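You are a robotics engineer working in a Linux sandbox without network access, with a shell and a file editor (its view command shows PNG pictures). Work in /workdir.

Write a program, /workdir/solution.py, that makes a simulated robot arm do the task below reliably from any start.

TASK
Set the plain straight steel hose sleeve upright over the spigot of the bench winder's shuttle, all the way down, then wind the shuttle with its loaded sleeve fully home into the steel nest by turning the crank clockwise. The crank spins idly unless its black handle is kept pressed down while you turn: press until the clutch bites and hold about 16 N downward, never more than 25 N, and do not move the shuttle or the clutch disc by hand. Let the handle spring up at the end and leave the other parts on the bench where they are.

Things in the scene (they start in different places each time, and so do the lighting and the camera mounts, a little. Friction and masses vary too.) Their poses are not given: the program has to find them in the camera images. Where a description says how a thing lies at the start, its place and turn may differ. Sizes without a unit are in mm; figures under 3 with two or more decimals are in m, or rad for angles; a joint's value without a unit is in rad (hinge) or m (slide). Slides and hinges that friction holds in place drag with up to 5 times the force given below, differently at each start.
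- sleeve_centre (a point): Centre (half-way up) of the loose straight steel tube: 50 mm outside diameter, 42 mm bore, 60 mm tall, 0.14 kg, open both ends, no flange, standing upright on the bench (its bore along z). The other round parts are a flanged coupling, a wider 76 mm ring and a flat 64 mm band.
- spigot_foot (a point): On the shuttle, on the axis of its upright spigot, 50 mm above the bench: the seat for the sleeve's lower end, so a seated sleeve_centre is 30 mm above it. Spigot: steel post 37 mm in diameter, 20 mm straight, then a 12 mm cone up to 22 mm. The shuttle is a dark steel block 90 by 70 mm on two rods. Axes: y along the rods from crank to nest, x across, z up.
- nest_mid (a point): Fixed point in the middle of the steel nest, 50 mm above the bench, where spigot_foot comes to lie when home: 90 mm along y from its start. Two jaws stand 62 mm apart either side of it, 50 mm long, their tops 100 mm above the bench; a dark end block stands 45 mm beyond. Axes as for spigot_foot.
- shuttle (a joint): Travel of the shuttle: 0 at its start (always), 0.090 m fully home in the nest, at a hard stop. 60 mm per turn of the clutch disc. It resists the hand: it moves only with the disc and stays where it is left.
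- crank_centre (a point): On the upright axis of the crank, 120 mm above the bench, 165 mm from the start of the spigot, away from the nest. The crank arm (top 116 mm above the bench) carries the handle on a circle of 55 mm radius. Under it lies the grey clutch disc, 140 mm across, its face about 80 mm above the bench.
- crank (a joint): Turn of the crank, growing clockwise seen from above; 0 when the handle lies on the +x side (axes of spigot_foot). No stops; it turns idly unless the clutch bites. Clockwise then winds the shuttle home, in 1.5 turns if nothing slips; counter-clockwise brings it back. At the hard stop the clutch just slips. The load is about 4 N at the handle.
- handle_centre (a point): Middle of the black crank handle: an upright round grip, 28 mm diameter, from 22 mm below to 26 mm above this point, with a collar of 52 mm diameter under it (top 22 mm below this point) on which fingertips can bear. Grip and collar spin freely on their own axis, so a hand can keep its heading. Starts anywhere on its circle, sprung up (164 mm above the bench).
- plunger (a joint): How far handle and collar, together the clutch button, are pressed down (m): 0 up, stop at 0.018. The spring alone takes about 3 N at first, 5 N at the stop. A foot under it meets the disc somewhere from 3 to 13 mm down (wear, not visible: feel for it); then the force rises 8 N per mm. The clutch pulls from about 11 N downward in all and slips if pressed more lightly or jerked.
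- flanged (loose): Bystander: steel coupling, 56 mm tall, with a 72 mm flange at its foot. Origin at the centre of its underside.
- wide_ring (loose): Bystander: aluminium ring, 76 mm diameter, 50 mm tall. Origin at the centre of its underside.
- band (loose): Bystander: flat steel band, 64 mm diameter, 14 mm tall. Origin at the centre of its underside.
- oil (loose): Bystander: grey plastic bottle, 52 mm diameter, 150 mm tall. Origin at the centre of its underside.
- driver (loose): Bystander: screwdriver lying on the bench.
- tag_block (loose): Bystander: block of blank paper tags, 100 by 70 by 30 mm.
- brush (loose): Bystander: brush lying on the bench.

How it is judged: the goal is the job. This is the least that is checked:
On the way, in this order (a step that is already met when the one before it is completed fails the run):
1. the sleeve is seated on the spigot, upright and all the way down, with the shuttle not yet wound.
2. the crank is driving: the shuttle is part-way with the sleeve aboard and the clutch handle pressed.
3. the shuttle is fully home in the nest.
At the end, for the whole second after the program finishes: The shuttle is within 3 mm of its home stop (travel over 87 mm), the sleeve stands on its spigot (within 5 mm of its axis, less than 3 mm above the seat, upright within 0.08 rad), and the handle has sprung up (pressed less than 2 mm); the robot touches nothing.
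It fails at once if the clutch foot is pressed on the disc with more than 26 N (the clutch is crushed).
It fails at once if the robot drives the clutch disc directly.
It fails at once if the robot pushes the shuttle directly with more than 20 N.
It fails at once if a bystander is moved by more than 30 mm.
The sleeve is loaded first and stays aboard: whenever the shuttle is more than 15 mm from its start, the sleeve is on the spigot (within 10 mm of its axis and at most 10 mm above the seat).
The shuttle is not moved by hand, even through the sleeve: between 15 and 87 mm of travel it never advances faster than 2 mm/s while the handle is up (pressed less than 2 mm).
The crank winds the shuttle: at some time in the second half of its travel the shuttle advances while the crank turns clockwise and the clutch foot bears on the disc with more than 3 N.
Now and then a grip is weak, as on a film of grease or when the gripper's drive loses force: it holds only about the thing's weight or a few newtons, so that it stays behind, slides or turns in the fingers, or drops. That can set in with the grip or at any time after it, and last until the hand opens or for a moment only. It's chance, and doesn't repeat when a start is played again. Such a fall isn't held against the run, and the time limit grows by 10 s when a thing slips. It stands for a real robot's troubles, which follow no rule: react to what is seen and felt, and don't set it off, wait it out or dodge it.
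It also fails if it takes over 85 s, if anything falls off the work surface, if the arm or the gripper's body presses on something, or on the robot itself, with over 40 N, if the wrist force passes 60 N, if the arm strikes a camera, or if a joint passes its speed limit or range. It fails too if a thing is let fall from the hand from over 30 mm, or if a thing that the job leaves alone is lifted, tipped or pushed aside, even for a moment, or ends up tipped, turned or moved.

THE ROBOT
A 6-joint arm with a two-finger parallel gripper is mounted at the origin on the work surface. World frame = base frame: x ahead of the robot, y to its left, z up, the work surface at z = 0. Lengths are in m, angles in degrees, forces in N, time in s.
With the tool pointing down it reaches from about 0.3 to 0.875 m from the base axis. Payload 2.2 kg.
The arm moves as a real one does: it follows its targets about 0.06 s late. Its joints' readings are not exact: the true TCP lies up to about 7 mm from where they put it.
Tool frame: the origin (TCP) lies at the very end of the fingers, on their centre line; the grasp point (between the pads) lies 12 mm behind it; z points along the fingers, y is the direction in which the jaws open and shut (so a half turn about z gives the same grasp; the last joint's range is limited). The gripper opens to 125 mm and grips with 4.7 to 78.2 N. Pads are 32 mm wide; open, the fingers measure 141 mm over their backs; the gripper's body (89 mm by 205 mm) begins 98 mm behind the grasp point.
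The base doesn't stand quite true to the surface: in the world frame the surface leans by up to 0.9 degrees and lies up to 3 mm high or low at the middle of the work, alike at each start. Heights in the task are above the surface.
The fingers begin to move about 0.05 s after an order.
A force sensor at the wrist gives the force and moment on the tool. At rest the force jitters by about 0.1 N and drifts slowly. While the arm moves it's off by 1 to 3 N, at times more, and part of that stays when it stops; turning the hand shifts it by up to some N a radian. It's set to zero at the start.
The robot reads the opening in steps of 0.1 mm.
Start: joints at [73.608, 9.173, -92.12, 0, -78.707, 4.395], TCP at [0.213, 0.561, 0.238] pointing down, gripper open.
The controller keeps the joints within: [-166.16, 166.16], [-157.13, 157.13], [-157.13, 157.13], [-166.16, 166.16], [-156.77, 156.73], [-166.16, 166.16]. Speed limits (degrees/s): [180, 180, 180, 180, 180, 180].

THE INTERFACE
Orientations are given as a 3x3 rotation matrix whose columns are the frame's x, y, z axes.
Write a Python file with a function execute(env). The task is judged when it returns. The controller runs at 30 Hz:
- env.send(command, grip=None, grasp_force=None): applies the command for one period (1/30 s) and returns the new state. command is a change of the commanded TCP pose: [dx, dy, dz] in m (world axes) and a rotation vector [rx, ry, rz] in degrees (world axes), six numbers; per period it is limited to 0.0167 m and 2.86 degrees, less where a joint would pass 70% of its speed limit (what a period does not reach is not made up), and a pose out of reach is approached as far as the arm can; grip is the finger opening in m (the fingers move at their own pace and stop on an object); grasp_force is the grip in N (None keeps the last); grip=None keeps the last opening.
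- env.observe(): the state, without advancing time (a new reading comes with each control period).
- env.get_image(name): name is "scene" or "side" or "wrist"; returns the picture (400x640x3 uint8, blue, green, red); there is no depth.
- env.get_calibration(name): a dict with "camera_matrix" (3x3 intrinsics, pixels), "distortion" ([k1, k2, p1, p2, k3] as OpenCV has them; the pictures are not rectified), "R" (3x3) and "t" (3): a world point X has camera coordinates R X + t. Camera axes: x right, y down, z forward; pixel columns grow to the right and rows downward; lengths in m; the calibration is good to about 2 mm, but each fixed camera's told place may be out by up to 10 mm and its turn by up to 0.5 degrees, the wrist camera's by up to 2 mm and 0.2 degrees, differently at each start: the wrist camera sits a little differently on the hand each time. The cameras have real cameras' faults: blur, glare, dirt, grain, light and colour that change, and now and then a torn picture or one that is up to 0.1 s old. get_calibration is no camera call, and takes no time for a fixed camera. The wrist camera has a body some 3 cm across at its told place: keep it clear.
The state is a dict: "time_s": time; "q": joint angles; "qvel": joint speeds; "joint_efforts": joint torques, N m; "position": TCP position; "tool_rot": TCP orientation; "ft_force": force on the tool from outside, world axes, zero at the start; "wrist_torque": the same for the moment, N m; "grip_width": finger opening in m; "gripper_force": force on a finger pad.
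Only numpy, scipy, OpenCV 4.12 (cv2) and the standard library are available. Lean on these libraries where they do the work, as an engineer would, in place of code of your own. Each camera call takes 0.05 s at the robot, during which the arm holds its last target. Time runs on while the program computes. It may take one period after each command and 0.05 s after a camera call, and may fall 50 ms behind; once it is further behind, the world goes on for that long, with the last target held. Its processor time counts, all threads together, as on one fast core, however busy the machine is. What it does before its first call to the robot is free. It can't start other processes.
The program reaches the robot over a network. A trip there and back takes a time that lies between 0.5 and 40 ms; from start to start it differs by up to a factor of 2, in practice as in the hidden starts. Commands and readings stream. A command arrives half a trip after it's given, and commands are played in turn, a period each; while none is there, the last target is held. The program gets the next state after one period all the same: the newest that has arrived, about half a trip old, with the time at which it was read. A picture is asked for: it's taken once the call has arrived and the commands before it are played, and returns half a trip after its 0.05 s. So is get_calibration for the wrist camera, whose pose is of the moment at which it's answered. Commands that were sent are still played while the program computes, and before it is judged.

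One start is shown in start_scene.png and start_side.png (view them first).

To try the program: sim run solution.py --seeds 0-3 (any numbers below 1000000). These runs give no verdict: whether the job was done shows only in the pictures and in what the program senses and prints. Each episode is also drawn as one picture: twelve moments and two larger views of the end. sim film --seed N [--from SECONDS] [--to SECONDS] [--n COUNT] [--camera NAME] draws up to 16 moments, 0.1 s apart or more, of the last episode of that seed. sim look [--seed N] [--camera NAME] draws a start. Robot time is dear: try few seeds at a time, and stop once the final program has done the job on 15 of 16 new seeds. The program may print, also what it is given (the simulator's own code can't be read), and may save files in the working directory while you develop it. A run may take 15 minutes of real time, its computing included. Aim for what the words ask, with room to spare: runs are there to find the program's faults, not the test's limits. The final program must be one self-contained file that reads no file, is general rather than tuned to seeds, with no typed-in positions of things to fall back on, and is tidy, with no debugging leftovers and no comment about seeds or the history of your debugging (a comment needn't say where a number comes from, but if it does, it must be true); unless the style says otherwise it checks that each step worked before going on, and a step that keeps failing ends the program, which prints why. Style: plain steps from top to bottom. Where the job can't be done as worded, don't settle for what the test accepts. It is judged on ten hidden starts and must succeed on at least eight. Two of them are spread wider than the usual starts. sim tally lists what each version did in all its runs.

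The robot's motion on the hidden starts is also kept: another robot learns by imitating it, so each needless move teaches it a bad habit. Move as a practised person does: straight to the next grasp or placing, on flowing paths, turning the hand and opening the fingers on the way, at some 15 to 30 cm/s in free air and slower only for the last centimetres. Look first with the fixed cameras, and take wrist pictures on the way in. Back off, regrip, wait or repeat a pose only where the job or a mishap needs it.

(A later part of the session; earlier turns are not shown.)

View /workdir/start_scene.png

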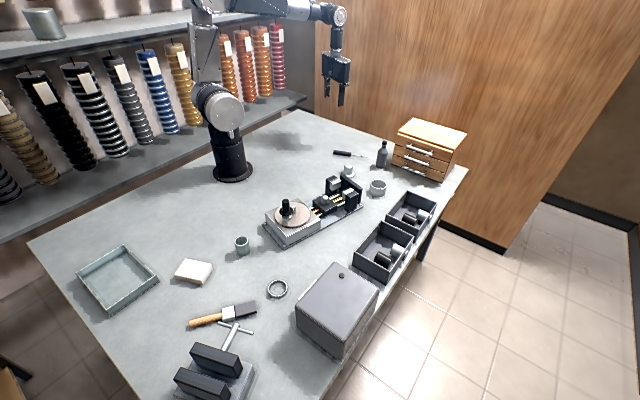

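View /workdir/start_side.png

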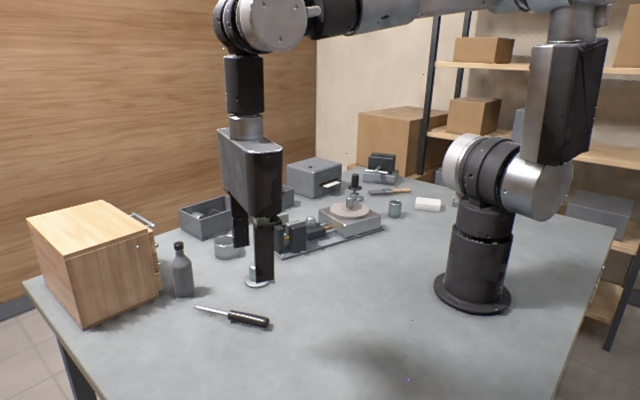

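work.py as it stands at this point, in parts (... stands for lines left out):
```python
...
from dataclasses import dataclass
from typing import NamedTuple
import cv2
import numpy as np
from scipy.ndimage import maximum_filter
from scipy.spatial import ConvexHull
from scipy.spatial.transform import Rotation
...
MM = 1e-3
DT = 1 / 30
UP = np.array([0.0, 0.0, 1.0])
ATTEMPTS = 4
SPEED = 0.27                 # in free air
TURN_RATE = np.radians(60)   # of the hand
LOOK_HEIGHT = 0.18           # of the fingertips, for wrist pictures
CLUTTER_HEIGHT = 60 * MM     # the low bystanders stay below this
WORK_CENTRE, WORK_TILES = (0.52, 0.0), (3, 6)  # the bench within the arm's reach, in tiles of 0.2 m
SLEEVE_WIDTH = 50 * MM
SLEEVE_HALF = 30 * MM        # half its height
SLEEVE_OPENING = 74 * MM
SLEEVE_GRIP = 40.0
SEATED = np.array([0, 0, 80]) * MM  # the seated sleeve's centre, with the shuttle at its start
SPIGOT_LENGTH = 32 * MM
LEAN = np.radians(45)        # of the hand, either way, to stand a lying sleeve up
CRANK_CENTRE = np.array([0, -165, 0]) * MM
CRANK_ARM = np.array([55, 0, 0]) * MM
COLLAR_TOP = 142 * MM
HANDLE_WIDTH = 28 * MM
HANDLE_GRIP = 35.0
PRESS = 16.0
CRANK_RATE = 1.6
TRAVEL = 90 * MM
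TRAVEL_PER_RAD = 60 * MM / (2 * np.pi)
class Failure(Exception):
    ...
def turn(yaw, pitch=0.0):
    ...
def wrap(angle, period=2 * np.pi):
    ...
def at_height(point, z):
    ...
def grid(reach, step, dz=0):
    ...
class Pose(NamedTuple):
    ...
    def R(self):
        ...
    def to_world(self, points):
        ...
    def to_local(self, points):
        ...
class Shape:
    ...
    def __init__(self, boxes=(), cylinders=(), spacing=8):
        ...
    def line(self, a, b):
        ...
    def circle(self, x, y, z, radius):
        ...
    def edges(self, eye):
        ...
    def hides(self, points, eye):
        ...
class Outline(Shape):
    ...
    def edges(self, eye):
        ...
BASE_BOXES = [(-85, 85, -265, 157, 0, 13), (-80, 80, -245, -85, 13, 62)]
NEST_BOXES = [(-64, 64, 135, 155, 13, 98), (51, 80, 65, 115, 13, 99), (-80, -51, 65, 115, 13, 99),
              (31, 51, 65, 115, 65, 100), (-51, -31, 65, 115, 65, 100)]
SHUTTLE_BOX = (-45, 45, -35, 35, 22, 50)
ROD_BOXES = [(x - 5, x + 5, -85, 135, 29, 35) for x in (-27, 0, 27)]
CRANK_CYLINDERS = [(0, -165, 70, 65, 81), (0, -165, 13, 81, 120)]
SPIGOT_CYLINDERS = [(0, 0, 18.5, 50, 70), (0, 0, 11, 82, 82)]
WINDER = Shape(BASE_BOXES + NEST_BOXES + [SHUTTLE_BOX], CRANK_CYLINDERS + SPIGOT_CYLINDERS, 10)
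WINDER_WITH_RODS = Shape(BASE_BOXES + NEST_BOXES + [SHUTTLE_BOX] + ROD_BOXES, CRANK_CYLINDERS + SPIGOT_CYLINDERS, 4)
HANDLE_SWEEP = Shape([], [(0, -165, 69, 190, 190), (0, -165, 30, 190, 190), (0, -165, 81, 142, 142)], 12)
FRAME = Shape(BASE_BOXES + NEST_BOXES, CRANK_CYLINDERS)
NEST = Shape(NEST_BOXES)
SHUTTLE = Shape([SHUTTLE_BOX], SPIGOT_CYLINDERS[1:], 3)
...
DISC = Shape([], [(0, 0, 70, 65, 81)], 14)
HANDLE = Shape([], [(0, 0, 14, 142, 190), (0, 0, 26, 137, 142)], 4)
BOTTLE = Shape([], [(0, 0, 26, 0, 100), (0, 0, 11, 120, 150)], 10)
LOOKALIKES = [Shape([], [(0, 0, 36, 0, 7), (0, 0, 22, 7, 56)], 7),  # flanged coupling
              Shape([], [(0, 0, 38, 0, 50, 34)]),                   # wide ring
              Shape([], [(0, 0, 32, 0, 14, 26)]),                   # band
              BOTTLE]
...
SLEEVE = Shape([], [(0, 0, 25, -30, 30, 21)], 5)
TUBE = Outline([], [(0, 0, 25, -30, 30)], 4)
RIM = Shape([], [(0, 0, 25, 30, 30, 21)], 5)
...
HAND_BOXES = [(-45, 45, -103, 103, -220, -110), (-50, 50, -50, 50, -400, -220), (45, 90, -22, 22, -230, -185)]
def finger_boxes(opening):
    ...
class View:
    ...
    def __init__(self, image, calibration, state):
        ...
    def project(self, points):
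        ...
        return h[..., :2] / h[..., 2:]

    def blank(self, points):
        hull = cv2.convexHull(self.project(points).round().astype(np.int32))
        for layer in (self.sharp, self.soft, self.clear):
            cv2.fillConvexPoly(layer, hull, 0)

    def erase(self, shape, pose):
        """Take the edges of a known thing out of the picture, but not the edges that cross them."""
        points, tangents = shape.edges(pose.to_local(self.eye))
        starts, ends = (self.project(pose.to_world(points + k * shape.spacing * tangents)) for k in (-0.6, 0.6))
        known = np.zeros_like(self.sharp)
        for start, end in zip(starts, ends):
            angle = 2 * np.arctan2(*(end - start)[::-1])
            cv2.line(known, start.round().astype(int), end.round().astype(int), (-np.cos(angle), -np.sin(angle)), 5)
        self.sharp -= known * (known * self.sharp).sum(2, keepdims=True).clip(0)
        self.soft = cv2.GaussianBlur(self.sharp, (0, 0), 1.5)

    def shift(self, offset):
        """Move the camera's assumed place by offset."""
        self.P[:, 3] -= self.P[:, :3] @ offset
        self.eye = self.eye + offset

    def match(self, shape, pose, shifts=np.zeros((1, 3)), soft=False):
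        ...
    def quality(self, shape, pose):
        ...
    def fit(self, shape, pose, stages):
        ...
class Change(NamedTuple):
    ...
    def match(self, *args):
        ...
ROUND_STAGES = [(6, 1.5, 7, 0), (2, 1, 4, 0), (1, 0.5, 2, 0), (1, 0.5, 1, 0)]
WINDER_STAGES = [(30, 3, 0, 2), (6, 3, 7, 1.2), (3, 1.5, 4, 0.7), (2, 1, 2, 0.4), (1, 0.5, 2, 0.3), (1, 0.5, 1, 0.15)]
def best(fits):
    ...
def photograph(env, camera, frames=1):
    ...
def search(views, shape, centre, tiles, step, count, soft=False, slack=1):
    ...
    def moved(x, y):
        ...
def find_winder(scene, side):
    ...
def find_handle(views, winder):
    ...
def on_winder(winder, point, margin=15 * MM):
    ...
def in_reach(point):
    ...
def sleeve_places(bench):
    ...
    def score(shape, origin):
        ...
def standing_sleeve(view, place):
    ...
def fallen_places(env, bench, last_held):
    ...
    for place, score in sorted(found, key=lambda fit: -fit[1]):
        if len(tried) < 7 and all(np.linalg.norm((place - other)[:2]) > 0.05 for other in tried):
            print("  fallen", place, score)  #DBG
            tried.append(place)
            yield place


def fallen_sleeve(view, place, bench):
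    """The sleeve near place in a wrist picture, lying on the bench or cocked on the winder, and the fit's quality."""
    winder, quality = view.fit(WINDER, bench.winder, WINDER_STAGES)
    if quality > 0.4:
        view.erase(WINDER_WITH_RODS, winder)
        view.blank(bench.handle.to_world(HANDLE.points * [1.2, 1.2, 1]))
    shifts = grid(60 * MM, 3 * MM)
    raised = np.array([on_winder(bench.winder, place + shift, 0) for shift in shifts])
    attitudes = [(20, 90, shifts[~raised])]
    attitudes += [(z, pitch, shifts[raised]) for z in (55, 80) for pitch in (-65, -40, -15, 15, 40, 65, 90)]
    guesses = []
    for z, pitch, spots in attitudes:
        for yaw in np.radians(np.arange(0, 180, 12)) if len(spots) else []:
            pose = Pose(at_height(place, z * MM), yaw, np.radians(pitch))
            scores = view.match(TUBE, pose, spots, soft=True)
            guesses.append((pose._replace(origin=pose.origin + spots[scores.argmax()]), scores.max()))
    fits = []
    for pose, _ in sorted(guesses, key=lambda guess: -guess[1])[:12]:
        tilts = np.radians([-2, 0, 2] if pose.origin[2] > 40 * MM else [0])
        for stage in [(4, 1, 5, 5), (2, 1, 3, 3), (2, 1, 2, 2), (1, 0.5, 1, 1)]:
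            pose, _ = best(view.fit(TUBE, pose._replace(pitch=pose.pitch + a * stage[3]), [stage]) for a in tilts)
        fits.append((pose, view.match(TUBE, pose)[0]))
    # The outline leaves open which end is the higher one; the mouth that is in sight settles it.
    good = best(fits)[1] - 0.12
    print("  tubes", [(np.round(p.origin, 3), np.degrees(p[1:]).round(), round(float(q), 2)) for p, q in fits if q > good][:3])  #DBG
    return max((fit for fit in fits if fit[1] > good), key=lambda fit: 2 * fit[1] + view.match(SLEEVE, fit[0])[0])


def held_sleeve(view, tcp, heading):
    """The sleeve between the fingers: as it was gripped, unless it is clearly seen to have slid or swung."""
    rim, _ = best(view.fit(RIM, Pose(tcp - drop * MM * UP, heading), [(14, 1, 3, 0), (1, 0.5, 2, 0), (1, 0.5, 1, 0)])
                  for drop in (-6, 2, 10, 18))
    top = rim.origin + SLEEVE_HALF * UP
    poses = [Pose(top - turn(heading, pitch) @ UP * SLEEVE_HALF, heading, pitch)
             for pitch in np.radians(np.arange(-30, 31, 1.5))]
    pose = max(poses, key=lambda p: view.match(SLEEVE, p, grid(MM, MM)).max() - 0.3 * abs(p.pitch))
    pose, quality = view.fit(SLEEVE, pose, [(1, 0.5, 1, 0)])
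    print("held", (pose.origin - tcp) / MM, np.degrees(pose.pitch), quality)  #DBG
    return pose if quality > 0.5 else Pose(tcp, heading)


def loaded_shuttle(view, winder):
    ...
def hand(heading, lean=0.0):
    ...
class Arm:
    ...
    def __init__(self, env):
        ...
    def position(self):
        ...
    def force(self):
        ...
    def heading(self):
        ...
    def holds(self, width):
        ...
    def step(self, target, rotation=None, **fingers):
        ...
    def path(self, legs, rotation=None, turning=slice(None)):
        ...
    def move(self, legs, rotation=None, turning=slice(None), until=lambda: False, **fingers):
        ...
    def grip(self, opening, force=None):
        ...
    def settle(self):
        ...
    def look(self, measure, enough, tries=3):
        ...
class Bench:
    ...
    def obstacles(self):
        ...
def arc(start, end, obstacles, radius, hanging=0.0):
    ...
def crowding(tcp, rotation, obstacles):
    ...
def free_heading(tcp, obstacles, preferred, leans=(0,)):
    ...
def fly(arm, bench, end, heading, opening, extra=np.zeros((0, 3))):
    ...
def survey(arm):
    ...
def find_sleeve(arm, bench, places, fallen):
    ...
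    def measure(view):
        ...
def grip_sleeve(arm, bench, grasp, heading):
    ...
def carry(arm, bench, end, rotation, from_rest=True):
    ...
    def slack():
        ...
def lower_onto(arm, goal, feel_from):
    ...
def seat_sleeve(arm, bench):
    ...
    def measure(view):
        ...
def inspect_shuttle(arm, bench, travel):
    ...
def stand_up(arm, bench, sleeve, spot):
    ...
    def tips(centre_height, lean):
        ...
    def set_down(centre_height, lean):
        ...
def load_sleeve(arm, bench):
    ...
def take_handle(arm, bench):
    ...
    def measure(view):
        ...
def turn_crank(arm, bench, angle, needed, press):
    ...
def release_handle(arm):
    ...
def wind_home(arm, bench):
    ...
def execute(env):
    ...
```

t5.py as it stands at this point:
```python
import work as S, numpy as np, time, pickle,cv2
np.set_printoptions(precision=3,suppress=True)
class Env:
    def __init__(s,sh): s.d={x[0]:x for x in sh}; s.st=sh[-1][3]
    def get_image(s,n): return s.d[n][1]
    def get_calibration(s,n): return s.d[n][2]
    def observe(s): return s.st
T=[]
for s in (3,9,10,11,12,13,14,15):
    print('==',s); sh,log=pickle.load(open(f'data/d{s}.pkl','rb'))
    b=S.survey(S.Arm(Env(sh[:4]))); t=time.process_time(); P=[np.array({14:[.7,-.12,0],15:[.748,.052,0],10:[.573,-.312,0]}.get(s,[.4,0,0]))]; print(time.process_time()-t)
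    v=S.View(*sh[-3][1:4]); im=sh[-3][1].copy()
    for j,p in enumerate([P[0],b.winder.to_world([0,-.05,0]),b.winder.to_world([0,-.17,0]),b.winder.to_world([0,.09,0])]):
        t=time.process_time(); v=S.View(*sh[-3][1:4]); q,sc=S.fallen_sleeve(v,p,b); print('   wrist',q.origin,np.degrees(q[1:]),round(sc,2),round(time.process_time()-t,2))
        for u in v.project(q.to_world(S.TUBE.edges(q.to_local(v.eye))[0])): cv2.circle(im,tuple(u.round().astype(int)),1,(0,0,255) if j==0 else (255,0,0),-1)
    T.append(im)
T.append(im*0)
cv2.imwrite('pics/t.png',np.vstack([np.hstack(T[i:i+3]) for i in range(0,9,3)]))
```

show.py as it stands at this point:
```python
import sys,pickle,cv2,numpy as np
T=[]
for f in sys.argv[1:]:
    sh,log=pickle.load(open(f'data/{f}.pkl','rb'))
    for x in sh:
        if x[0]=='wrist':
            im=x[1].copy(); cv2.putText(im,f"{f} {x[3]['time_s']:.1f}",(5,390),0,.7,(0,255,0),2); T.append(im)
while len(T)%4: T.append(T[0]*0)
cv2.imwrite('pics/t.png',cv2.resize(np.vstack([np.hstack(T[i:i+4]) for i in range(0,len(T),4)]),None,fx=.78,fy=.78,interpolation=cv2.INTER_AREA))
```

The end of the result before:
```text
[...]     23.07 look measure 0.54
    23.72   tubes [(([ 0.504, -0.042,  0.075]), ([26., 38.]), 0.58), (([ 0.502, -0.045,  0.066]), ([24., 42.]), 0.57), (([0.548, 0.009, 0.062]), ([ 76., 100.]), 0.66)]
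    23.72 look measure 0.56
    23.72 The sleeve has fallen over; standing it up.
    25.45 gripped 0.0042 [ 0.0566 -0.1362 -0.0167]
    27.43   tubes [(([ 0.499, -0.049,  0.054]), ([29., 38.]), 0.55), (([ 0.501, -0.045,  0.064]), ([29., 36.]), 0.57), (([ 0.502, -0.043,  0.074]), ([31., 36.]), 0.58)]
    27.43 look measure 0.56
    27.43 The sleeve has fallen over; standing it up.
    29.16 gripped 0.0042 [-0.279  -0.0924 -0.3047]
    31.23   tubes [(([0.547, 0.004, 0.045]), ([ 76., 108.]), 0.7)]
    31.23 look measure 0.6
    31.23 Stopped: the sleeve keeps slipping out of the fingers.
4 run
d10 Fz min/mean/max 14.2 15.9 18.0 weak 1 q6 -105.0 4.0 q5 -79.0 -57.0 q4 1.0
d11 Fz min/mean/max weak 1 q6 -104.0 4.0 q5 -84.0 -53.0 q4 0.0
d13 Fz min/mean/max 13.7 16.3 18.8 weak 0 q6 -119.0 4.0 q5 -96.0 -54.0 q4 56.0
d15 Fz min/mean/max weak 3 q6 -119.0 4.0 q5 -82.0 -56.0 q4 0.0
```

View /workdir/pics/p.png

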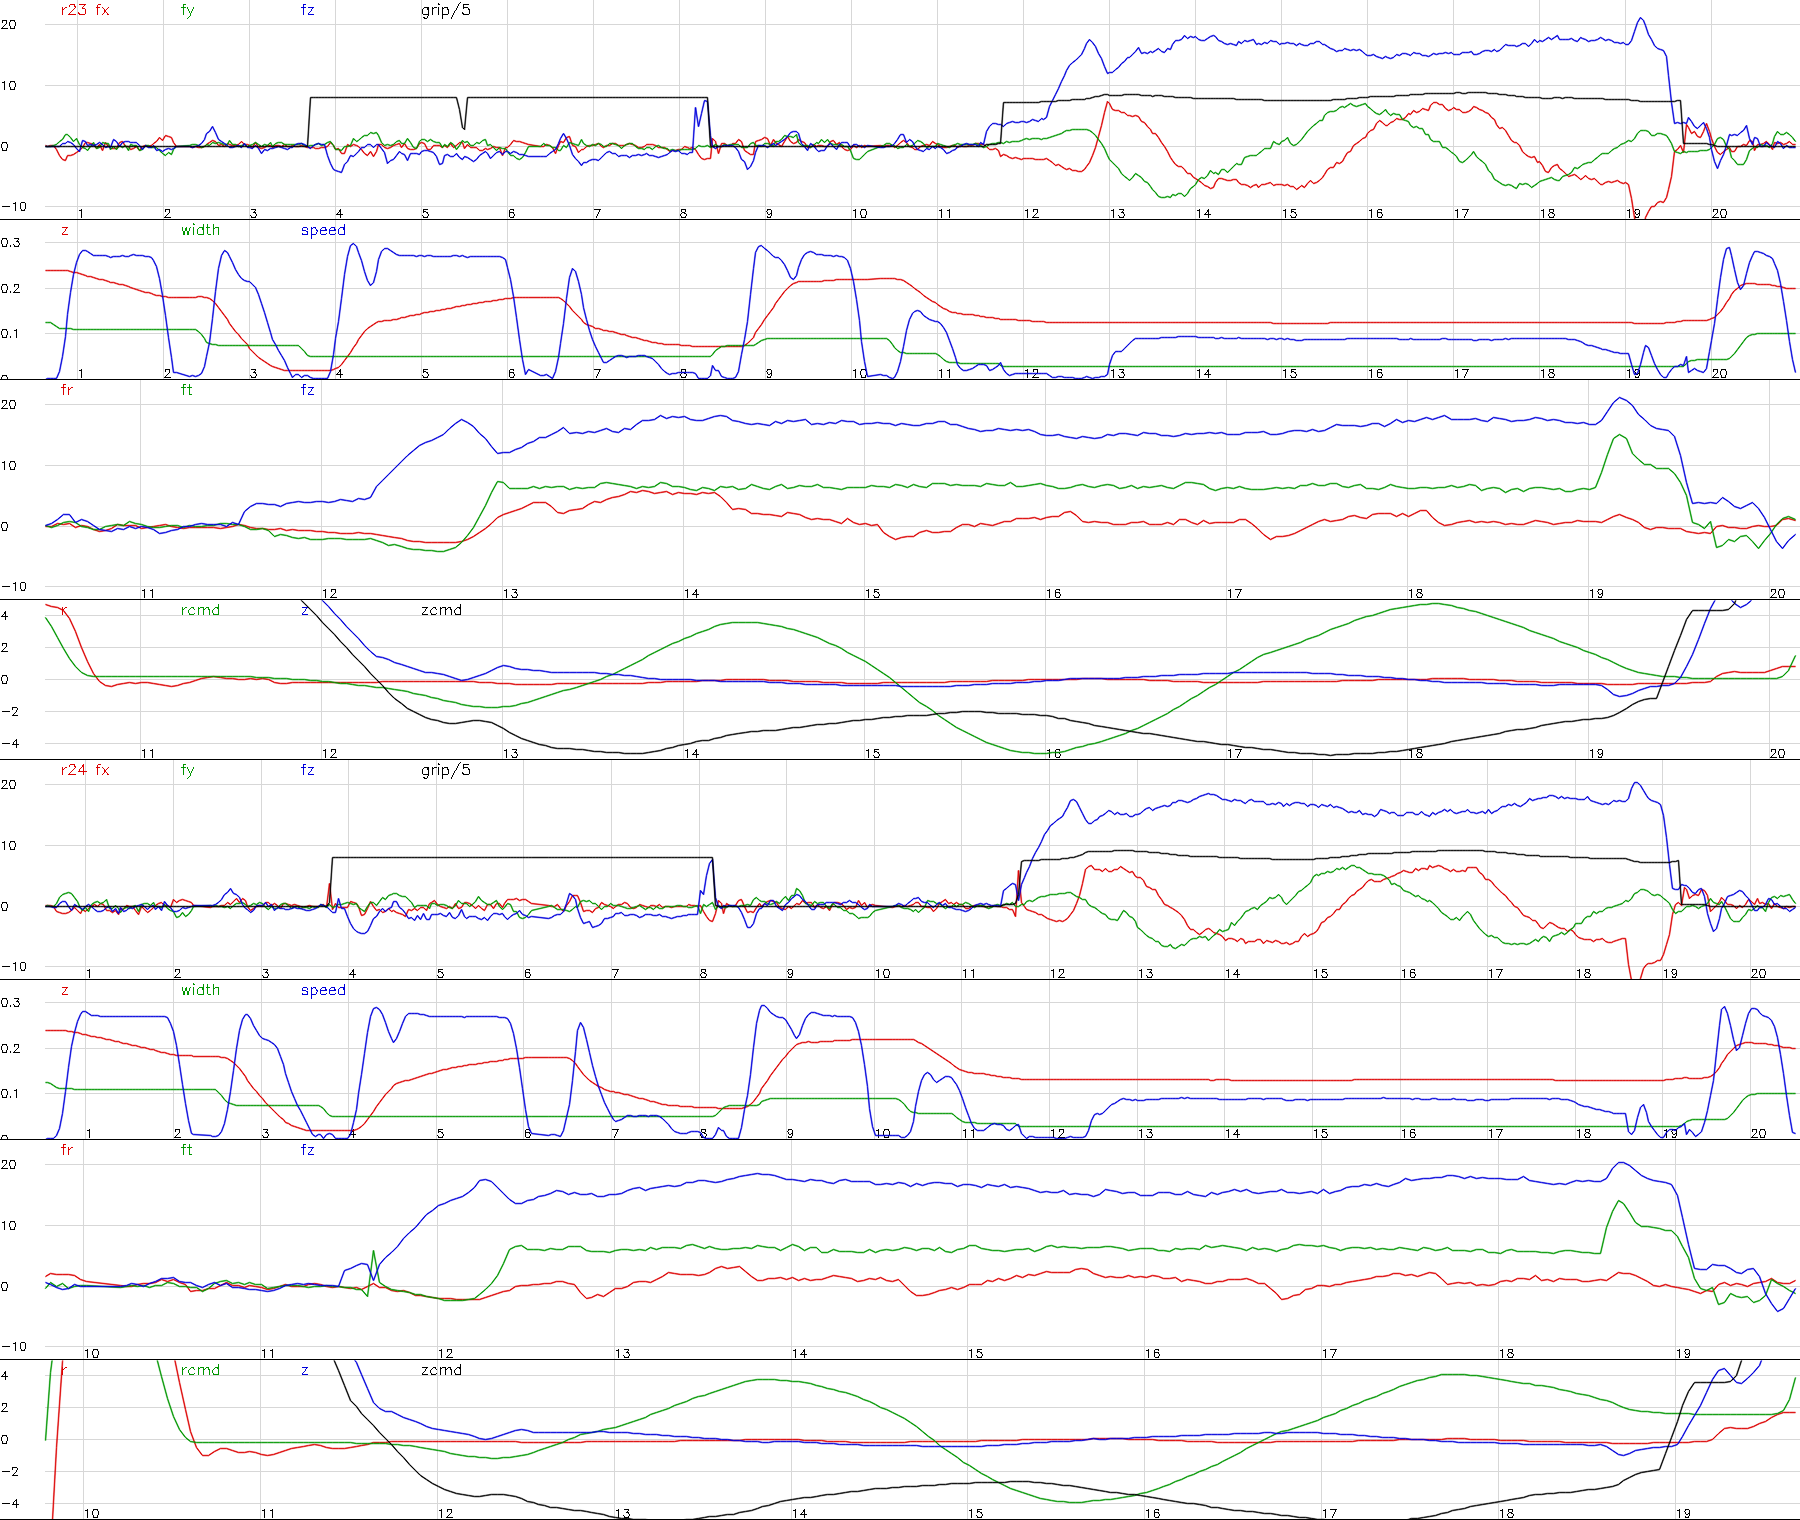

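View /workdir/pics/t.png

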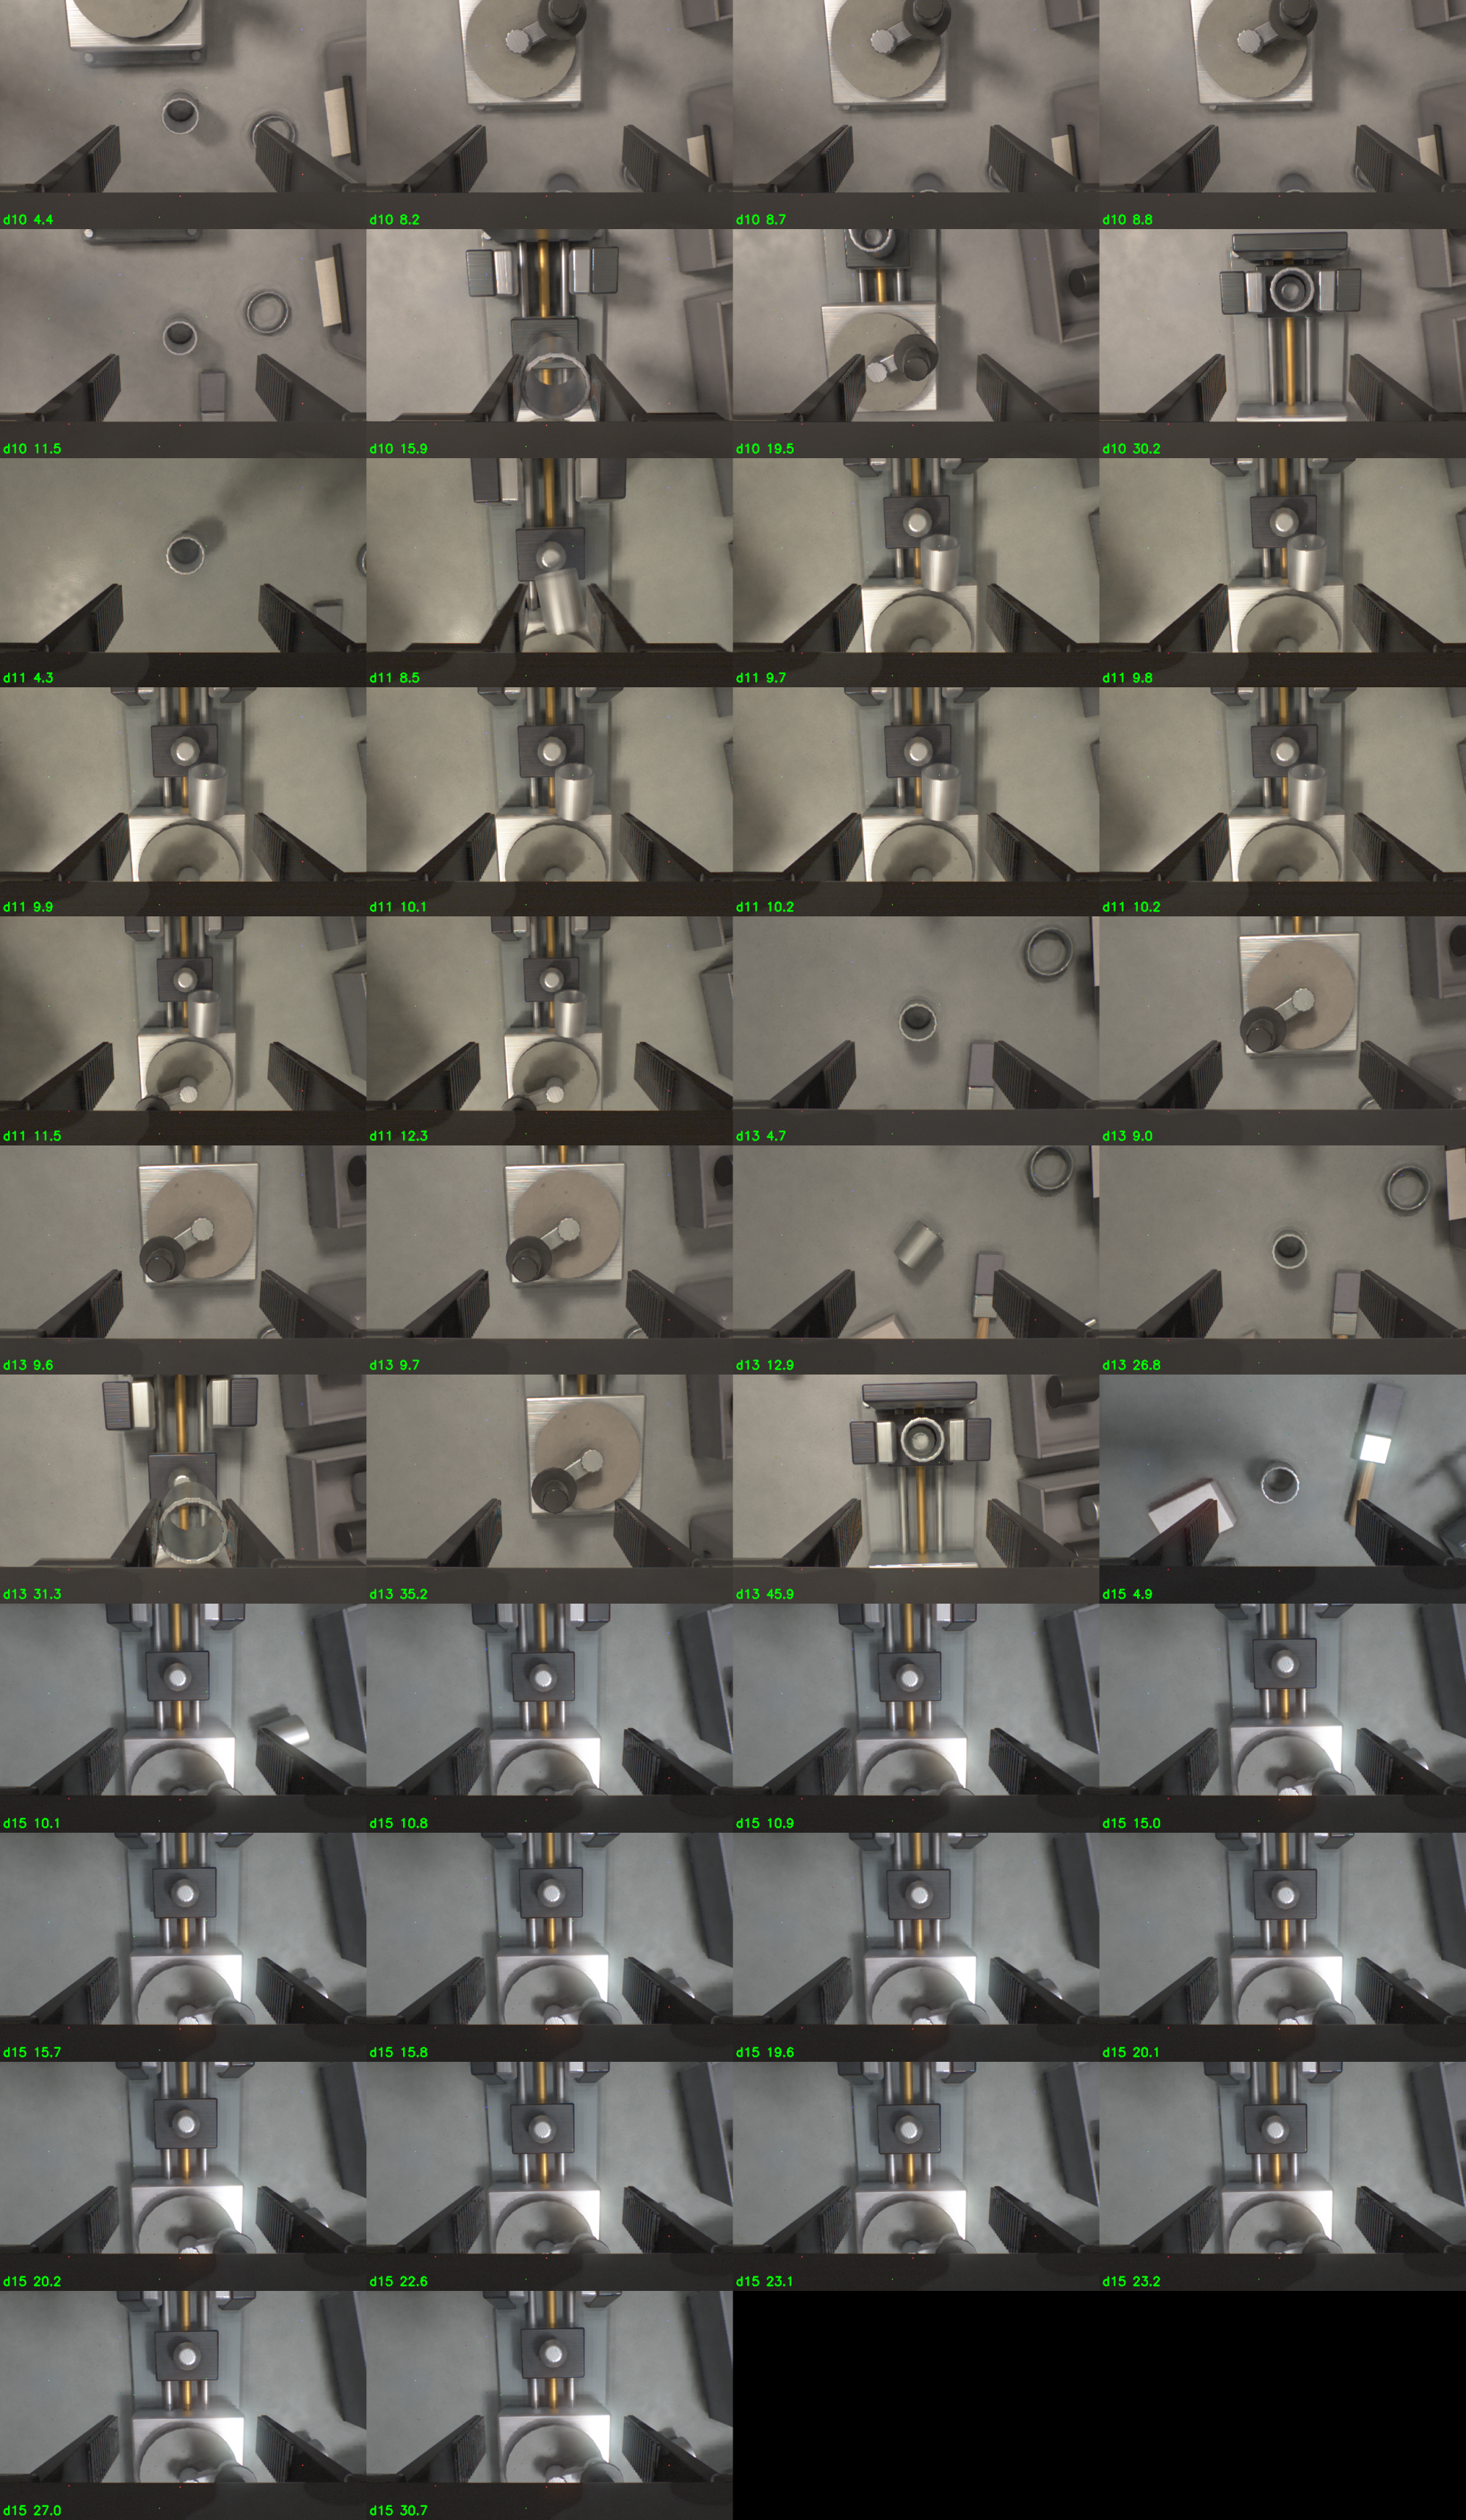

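```bash
cd /workdir; python3 - <<'E'
s=open('work.py').read()
def rep(a,b):
    global s
    assert s.count(a)==1,(s.count(a),a); s=s.replace(a,b)
def block(start,end,new):
    global s
    a=s.index(start); b=s.index(end,a); s=s[:a]+new+s[b:]
block("    def erase(","    def shift(",'''    def drawing(self, shape, pose):
        """The edge directions that the shape would give, as lines a few pixels wide."""
        points, tangents = shape.edges(pose.to_local(self.eye))
        starts, ends = (self.project(pose.to_world(points + k * shape.spacing * tangents)) for k in (-0.6, 0.6))
        lines = np.zeros_like(self.sharp)
        for start, end in zip(starts, ends):
            angle = 2 * np.arctan2(*(end - start)[::-1])
            cv2.line(lines, start.round().astype(int), end.round().astype(int), (-np.cos(angle), -np.sin(angle)), 3)
        return lines

    def silhouette(self, points):
        hull = cv2.convexHull(self.project(points).round().astype(np.int32))
        return cv2.fillConvexPoly(np.zeros_like(self.clear), hull, 1) > 0

''')
block("def fallen_sleeve","def held_sleeve",'''def fallen_sleeve(view, place, bench):
    """The sleeve near place in a wrist picture, lying on the bench or cocked on the winder, and the fit's quality."""
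    winder, quality = view.fit(WINDER, bench.winder, WINDER_STAGES)
    known = view.drawing(WINDER_WITH_RODS, winder if quality > 0.4 else bench.winder)
    explained = (known * view.sharp).sum(2).clip(0)
    view.sharp -= 0.5 * known * explained[..., None]
    view.soft = cv2.GaussianBlur(view.sharp, (0, 0), 1.5)

    def rate(pose):
        # A real sleeve shows its mouth as well as its outline, and hides the winder's edges behind it.
        inside = view.silhouette(pose.to_world(0.85 * TUBE.points))
        through = explained[inside].mean() if inside.any() else 1
        return 0.7 * view.match(TUBE, pose)[0] + 0.3 * min(view.match(SLEEVE, pose)[0], 0.8) - through

    shifts = grid(60 * MM, 3 * MM)
    raised = np.array([on_winder(bench.winder, place + shift, 0) for shift in shifts])
    attitudes = [(20, 90, shifts[~raised])]
    attitudes += [(z, pitch, shifts[raised]) for z in (55, 80) for pitch in (-65, -40, -15, 15, 40, 65, 90)]
    guesses = []
    for z, pitch, spots in attitudes:
        for yaw in np.radians(np.arange(0, 180, 12)) if len(spots) else []:
            pose = Pose(at_height(place, z * MM), yaw, np.radians(pitch))
            scores = view.match(TUBE, pose, spots, soft=True)
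            guesses.append(pose._replace(origin=pose.origin + spots[scores.argmax()]))
    fits = []
    for pose in sorted(guesses, key=rate)[-12:]:
        tilts = np.radians([-2, 0, 2] if pose.origin[2] > 40 * MM else [0])
        for stage in [(4, 1, 5, 5), (2, 1, 3, 3), (2, 1, 2, 2), (1, 0.5, 1, 1)]:
            pose, _ = best(view.fit(TUBE, pose._replace(pitch=pose.pitch + a * stage[3]), [stage]) for a in tilts)
        fits.append((pose, rate(pose)))
    return best(fits)


''')
open('work.py','w').write(s)
E
cat > t6.py <<'E'
import work as S, numpy as np, time, pickle,cv2
np.set_printoptions(precision=3,suppress=True)
S.print=lambda *a:None
class Env:
    def __init__(s,sh): s.d={x[0]:x for x in sh}; s.st=sh[-1][3]
    def get_image(s,n): return s.d[n][1]
    def get_calibration(s,n): return s.d[n][2]
    def observe(s): return s.st
T=[]
for s,ts in {9:[-1],11:[9.7,11.5,12.3,15.8,18.3,20.6],12:[-1],13:[9,12.9],15:[10.1,10.8,15.7,23.1,30.7],10:[8.2],3:[-1],14:[-1]}.items():
    sh,log=pickle.load(open(f'data/d{s}.pkl','rb')) if s!=11 else pickle.load(open(f'data/d{s}.pkl','rb'))
    b=S.survey(S.Arm(Env(sh[:4]))); W=[x for x in sh if x[0]=='wrist']
    for t in ts:
        w=W[-1] if t<0 else min(W,key=lambda x:abs(x[3]['time_s']-t)); v=S.View(*w[1:4]); im=w[1].copy()
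        q,sc=S.fallen_sleeve(v,w[3]['position'],b); print(s,t,q.origin,np.degrees(q[1:]),round(sc,2))
        for u in v.project(q.to_world(S.SLEEVE.edges(q.to_local(v.eye))[0])): cv2.circle(im,tuple(u.round().astype(int)),1,(0,0,255),-1)
        cv2.putText(im,f"{s} {sc:.2f}",(125,330),0,.7,(0,255,0),2); T.append(im[:340,120:520])
while len(T)%5: T.append(T[0]*0)
cv2.imwrite('pics/t.png',np.vstack([np.hstack(T[i:i+5]) for i in range(0,len(T),5)]))
E
python3 t6.py
```

View /workdir/pics/t.png

```text
9 -1 [ 0.481 -0.045  0.059] [100. -42.] 0.73
11 9.7 [0.544 0.092 0.054] [76. 63.] 0.67
11 11.5 [0.544 0.092 0.052] [76. 63.] 0.61
11 12.3 [0.544 0.092 0.051] [76. 61.] 0.6
11 15.8 [0.544 0.092 0.051] [76. 61.] 0.6
11 18.3 [0.544 0.092 0.051] [76. 61.] 0.6
11 20.6 [0.544 0.092 0.051] [76. 61.] 0.6
12 -1 [ 0.547 -0.018  0.044] [103. -69.] 0.4
13 9 [ 0.554 -0.11   0.088] [17. 17.] 0.8
13 12.9 [ 0.511 -0.399  0.021] [43. 90.] 0.75
15 10.1 [0.574 0.068 0.069] [165.  92.] 0.57
15 10.8 [0.546 0.075 0.06 ] [165.  67.] 0.49
15 15.7 [0.55  0.015 0.081] [ 74. 102.] 0.49
15 23.1 [0.547 0.007 0.059] [ 79. -75.] 0.42
15 30.7 [0.578 0.002 0.081] [162.  84.] 0.48
10 8.2 [ 0.575 -0.143  0.075] [169.  96.] 0.39
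3 -1 [ 0.472 -0.11   0.091] [93. 13.] 0.87
14 -1 [ 0.521 -0.085  0.055] [20. 44.] 0.28
```

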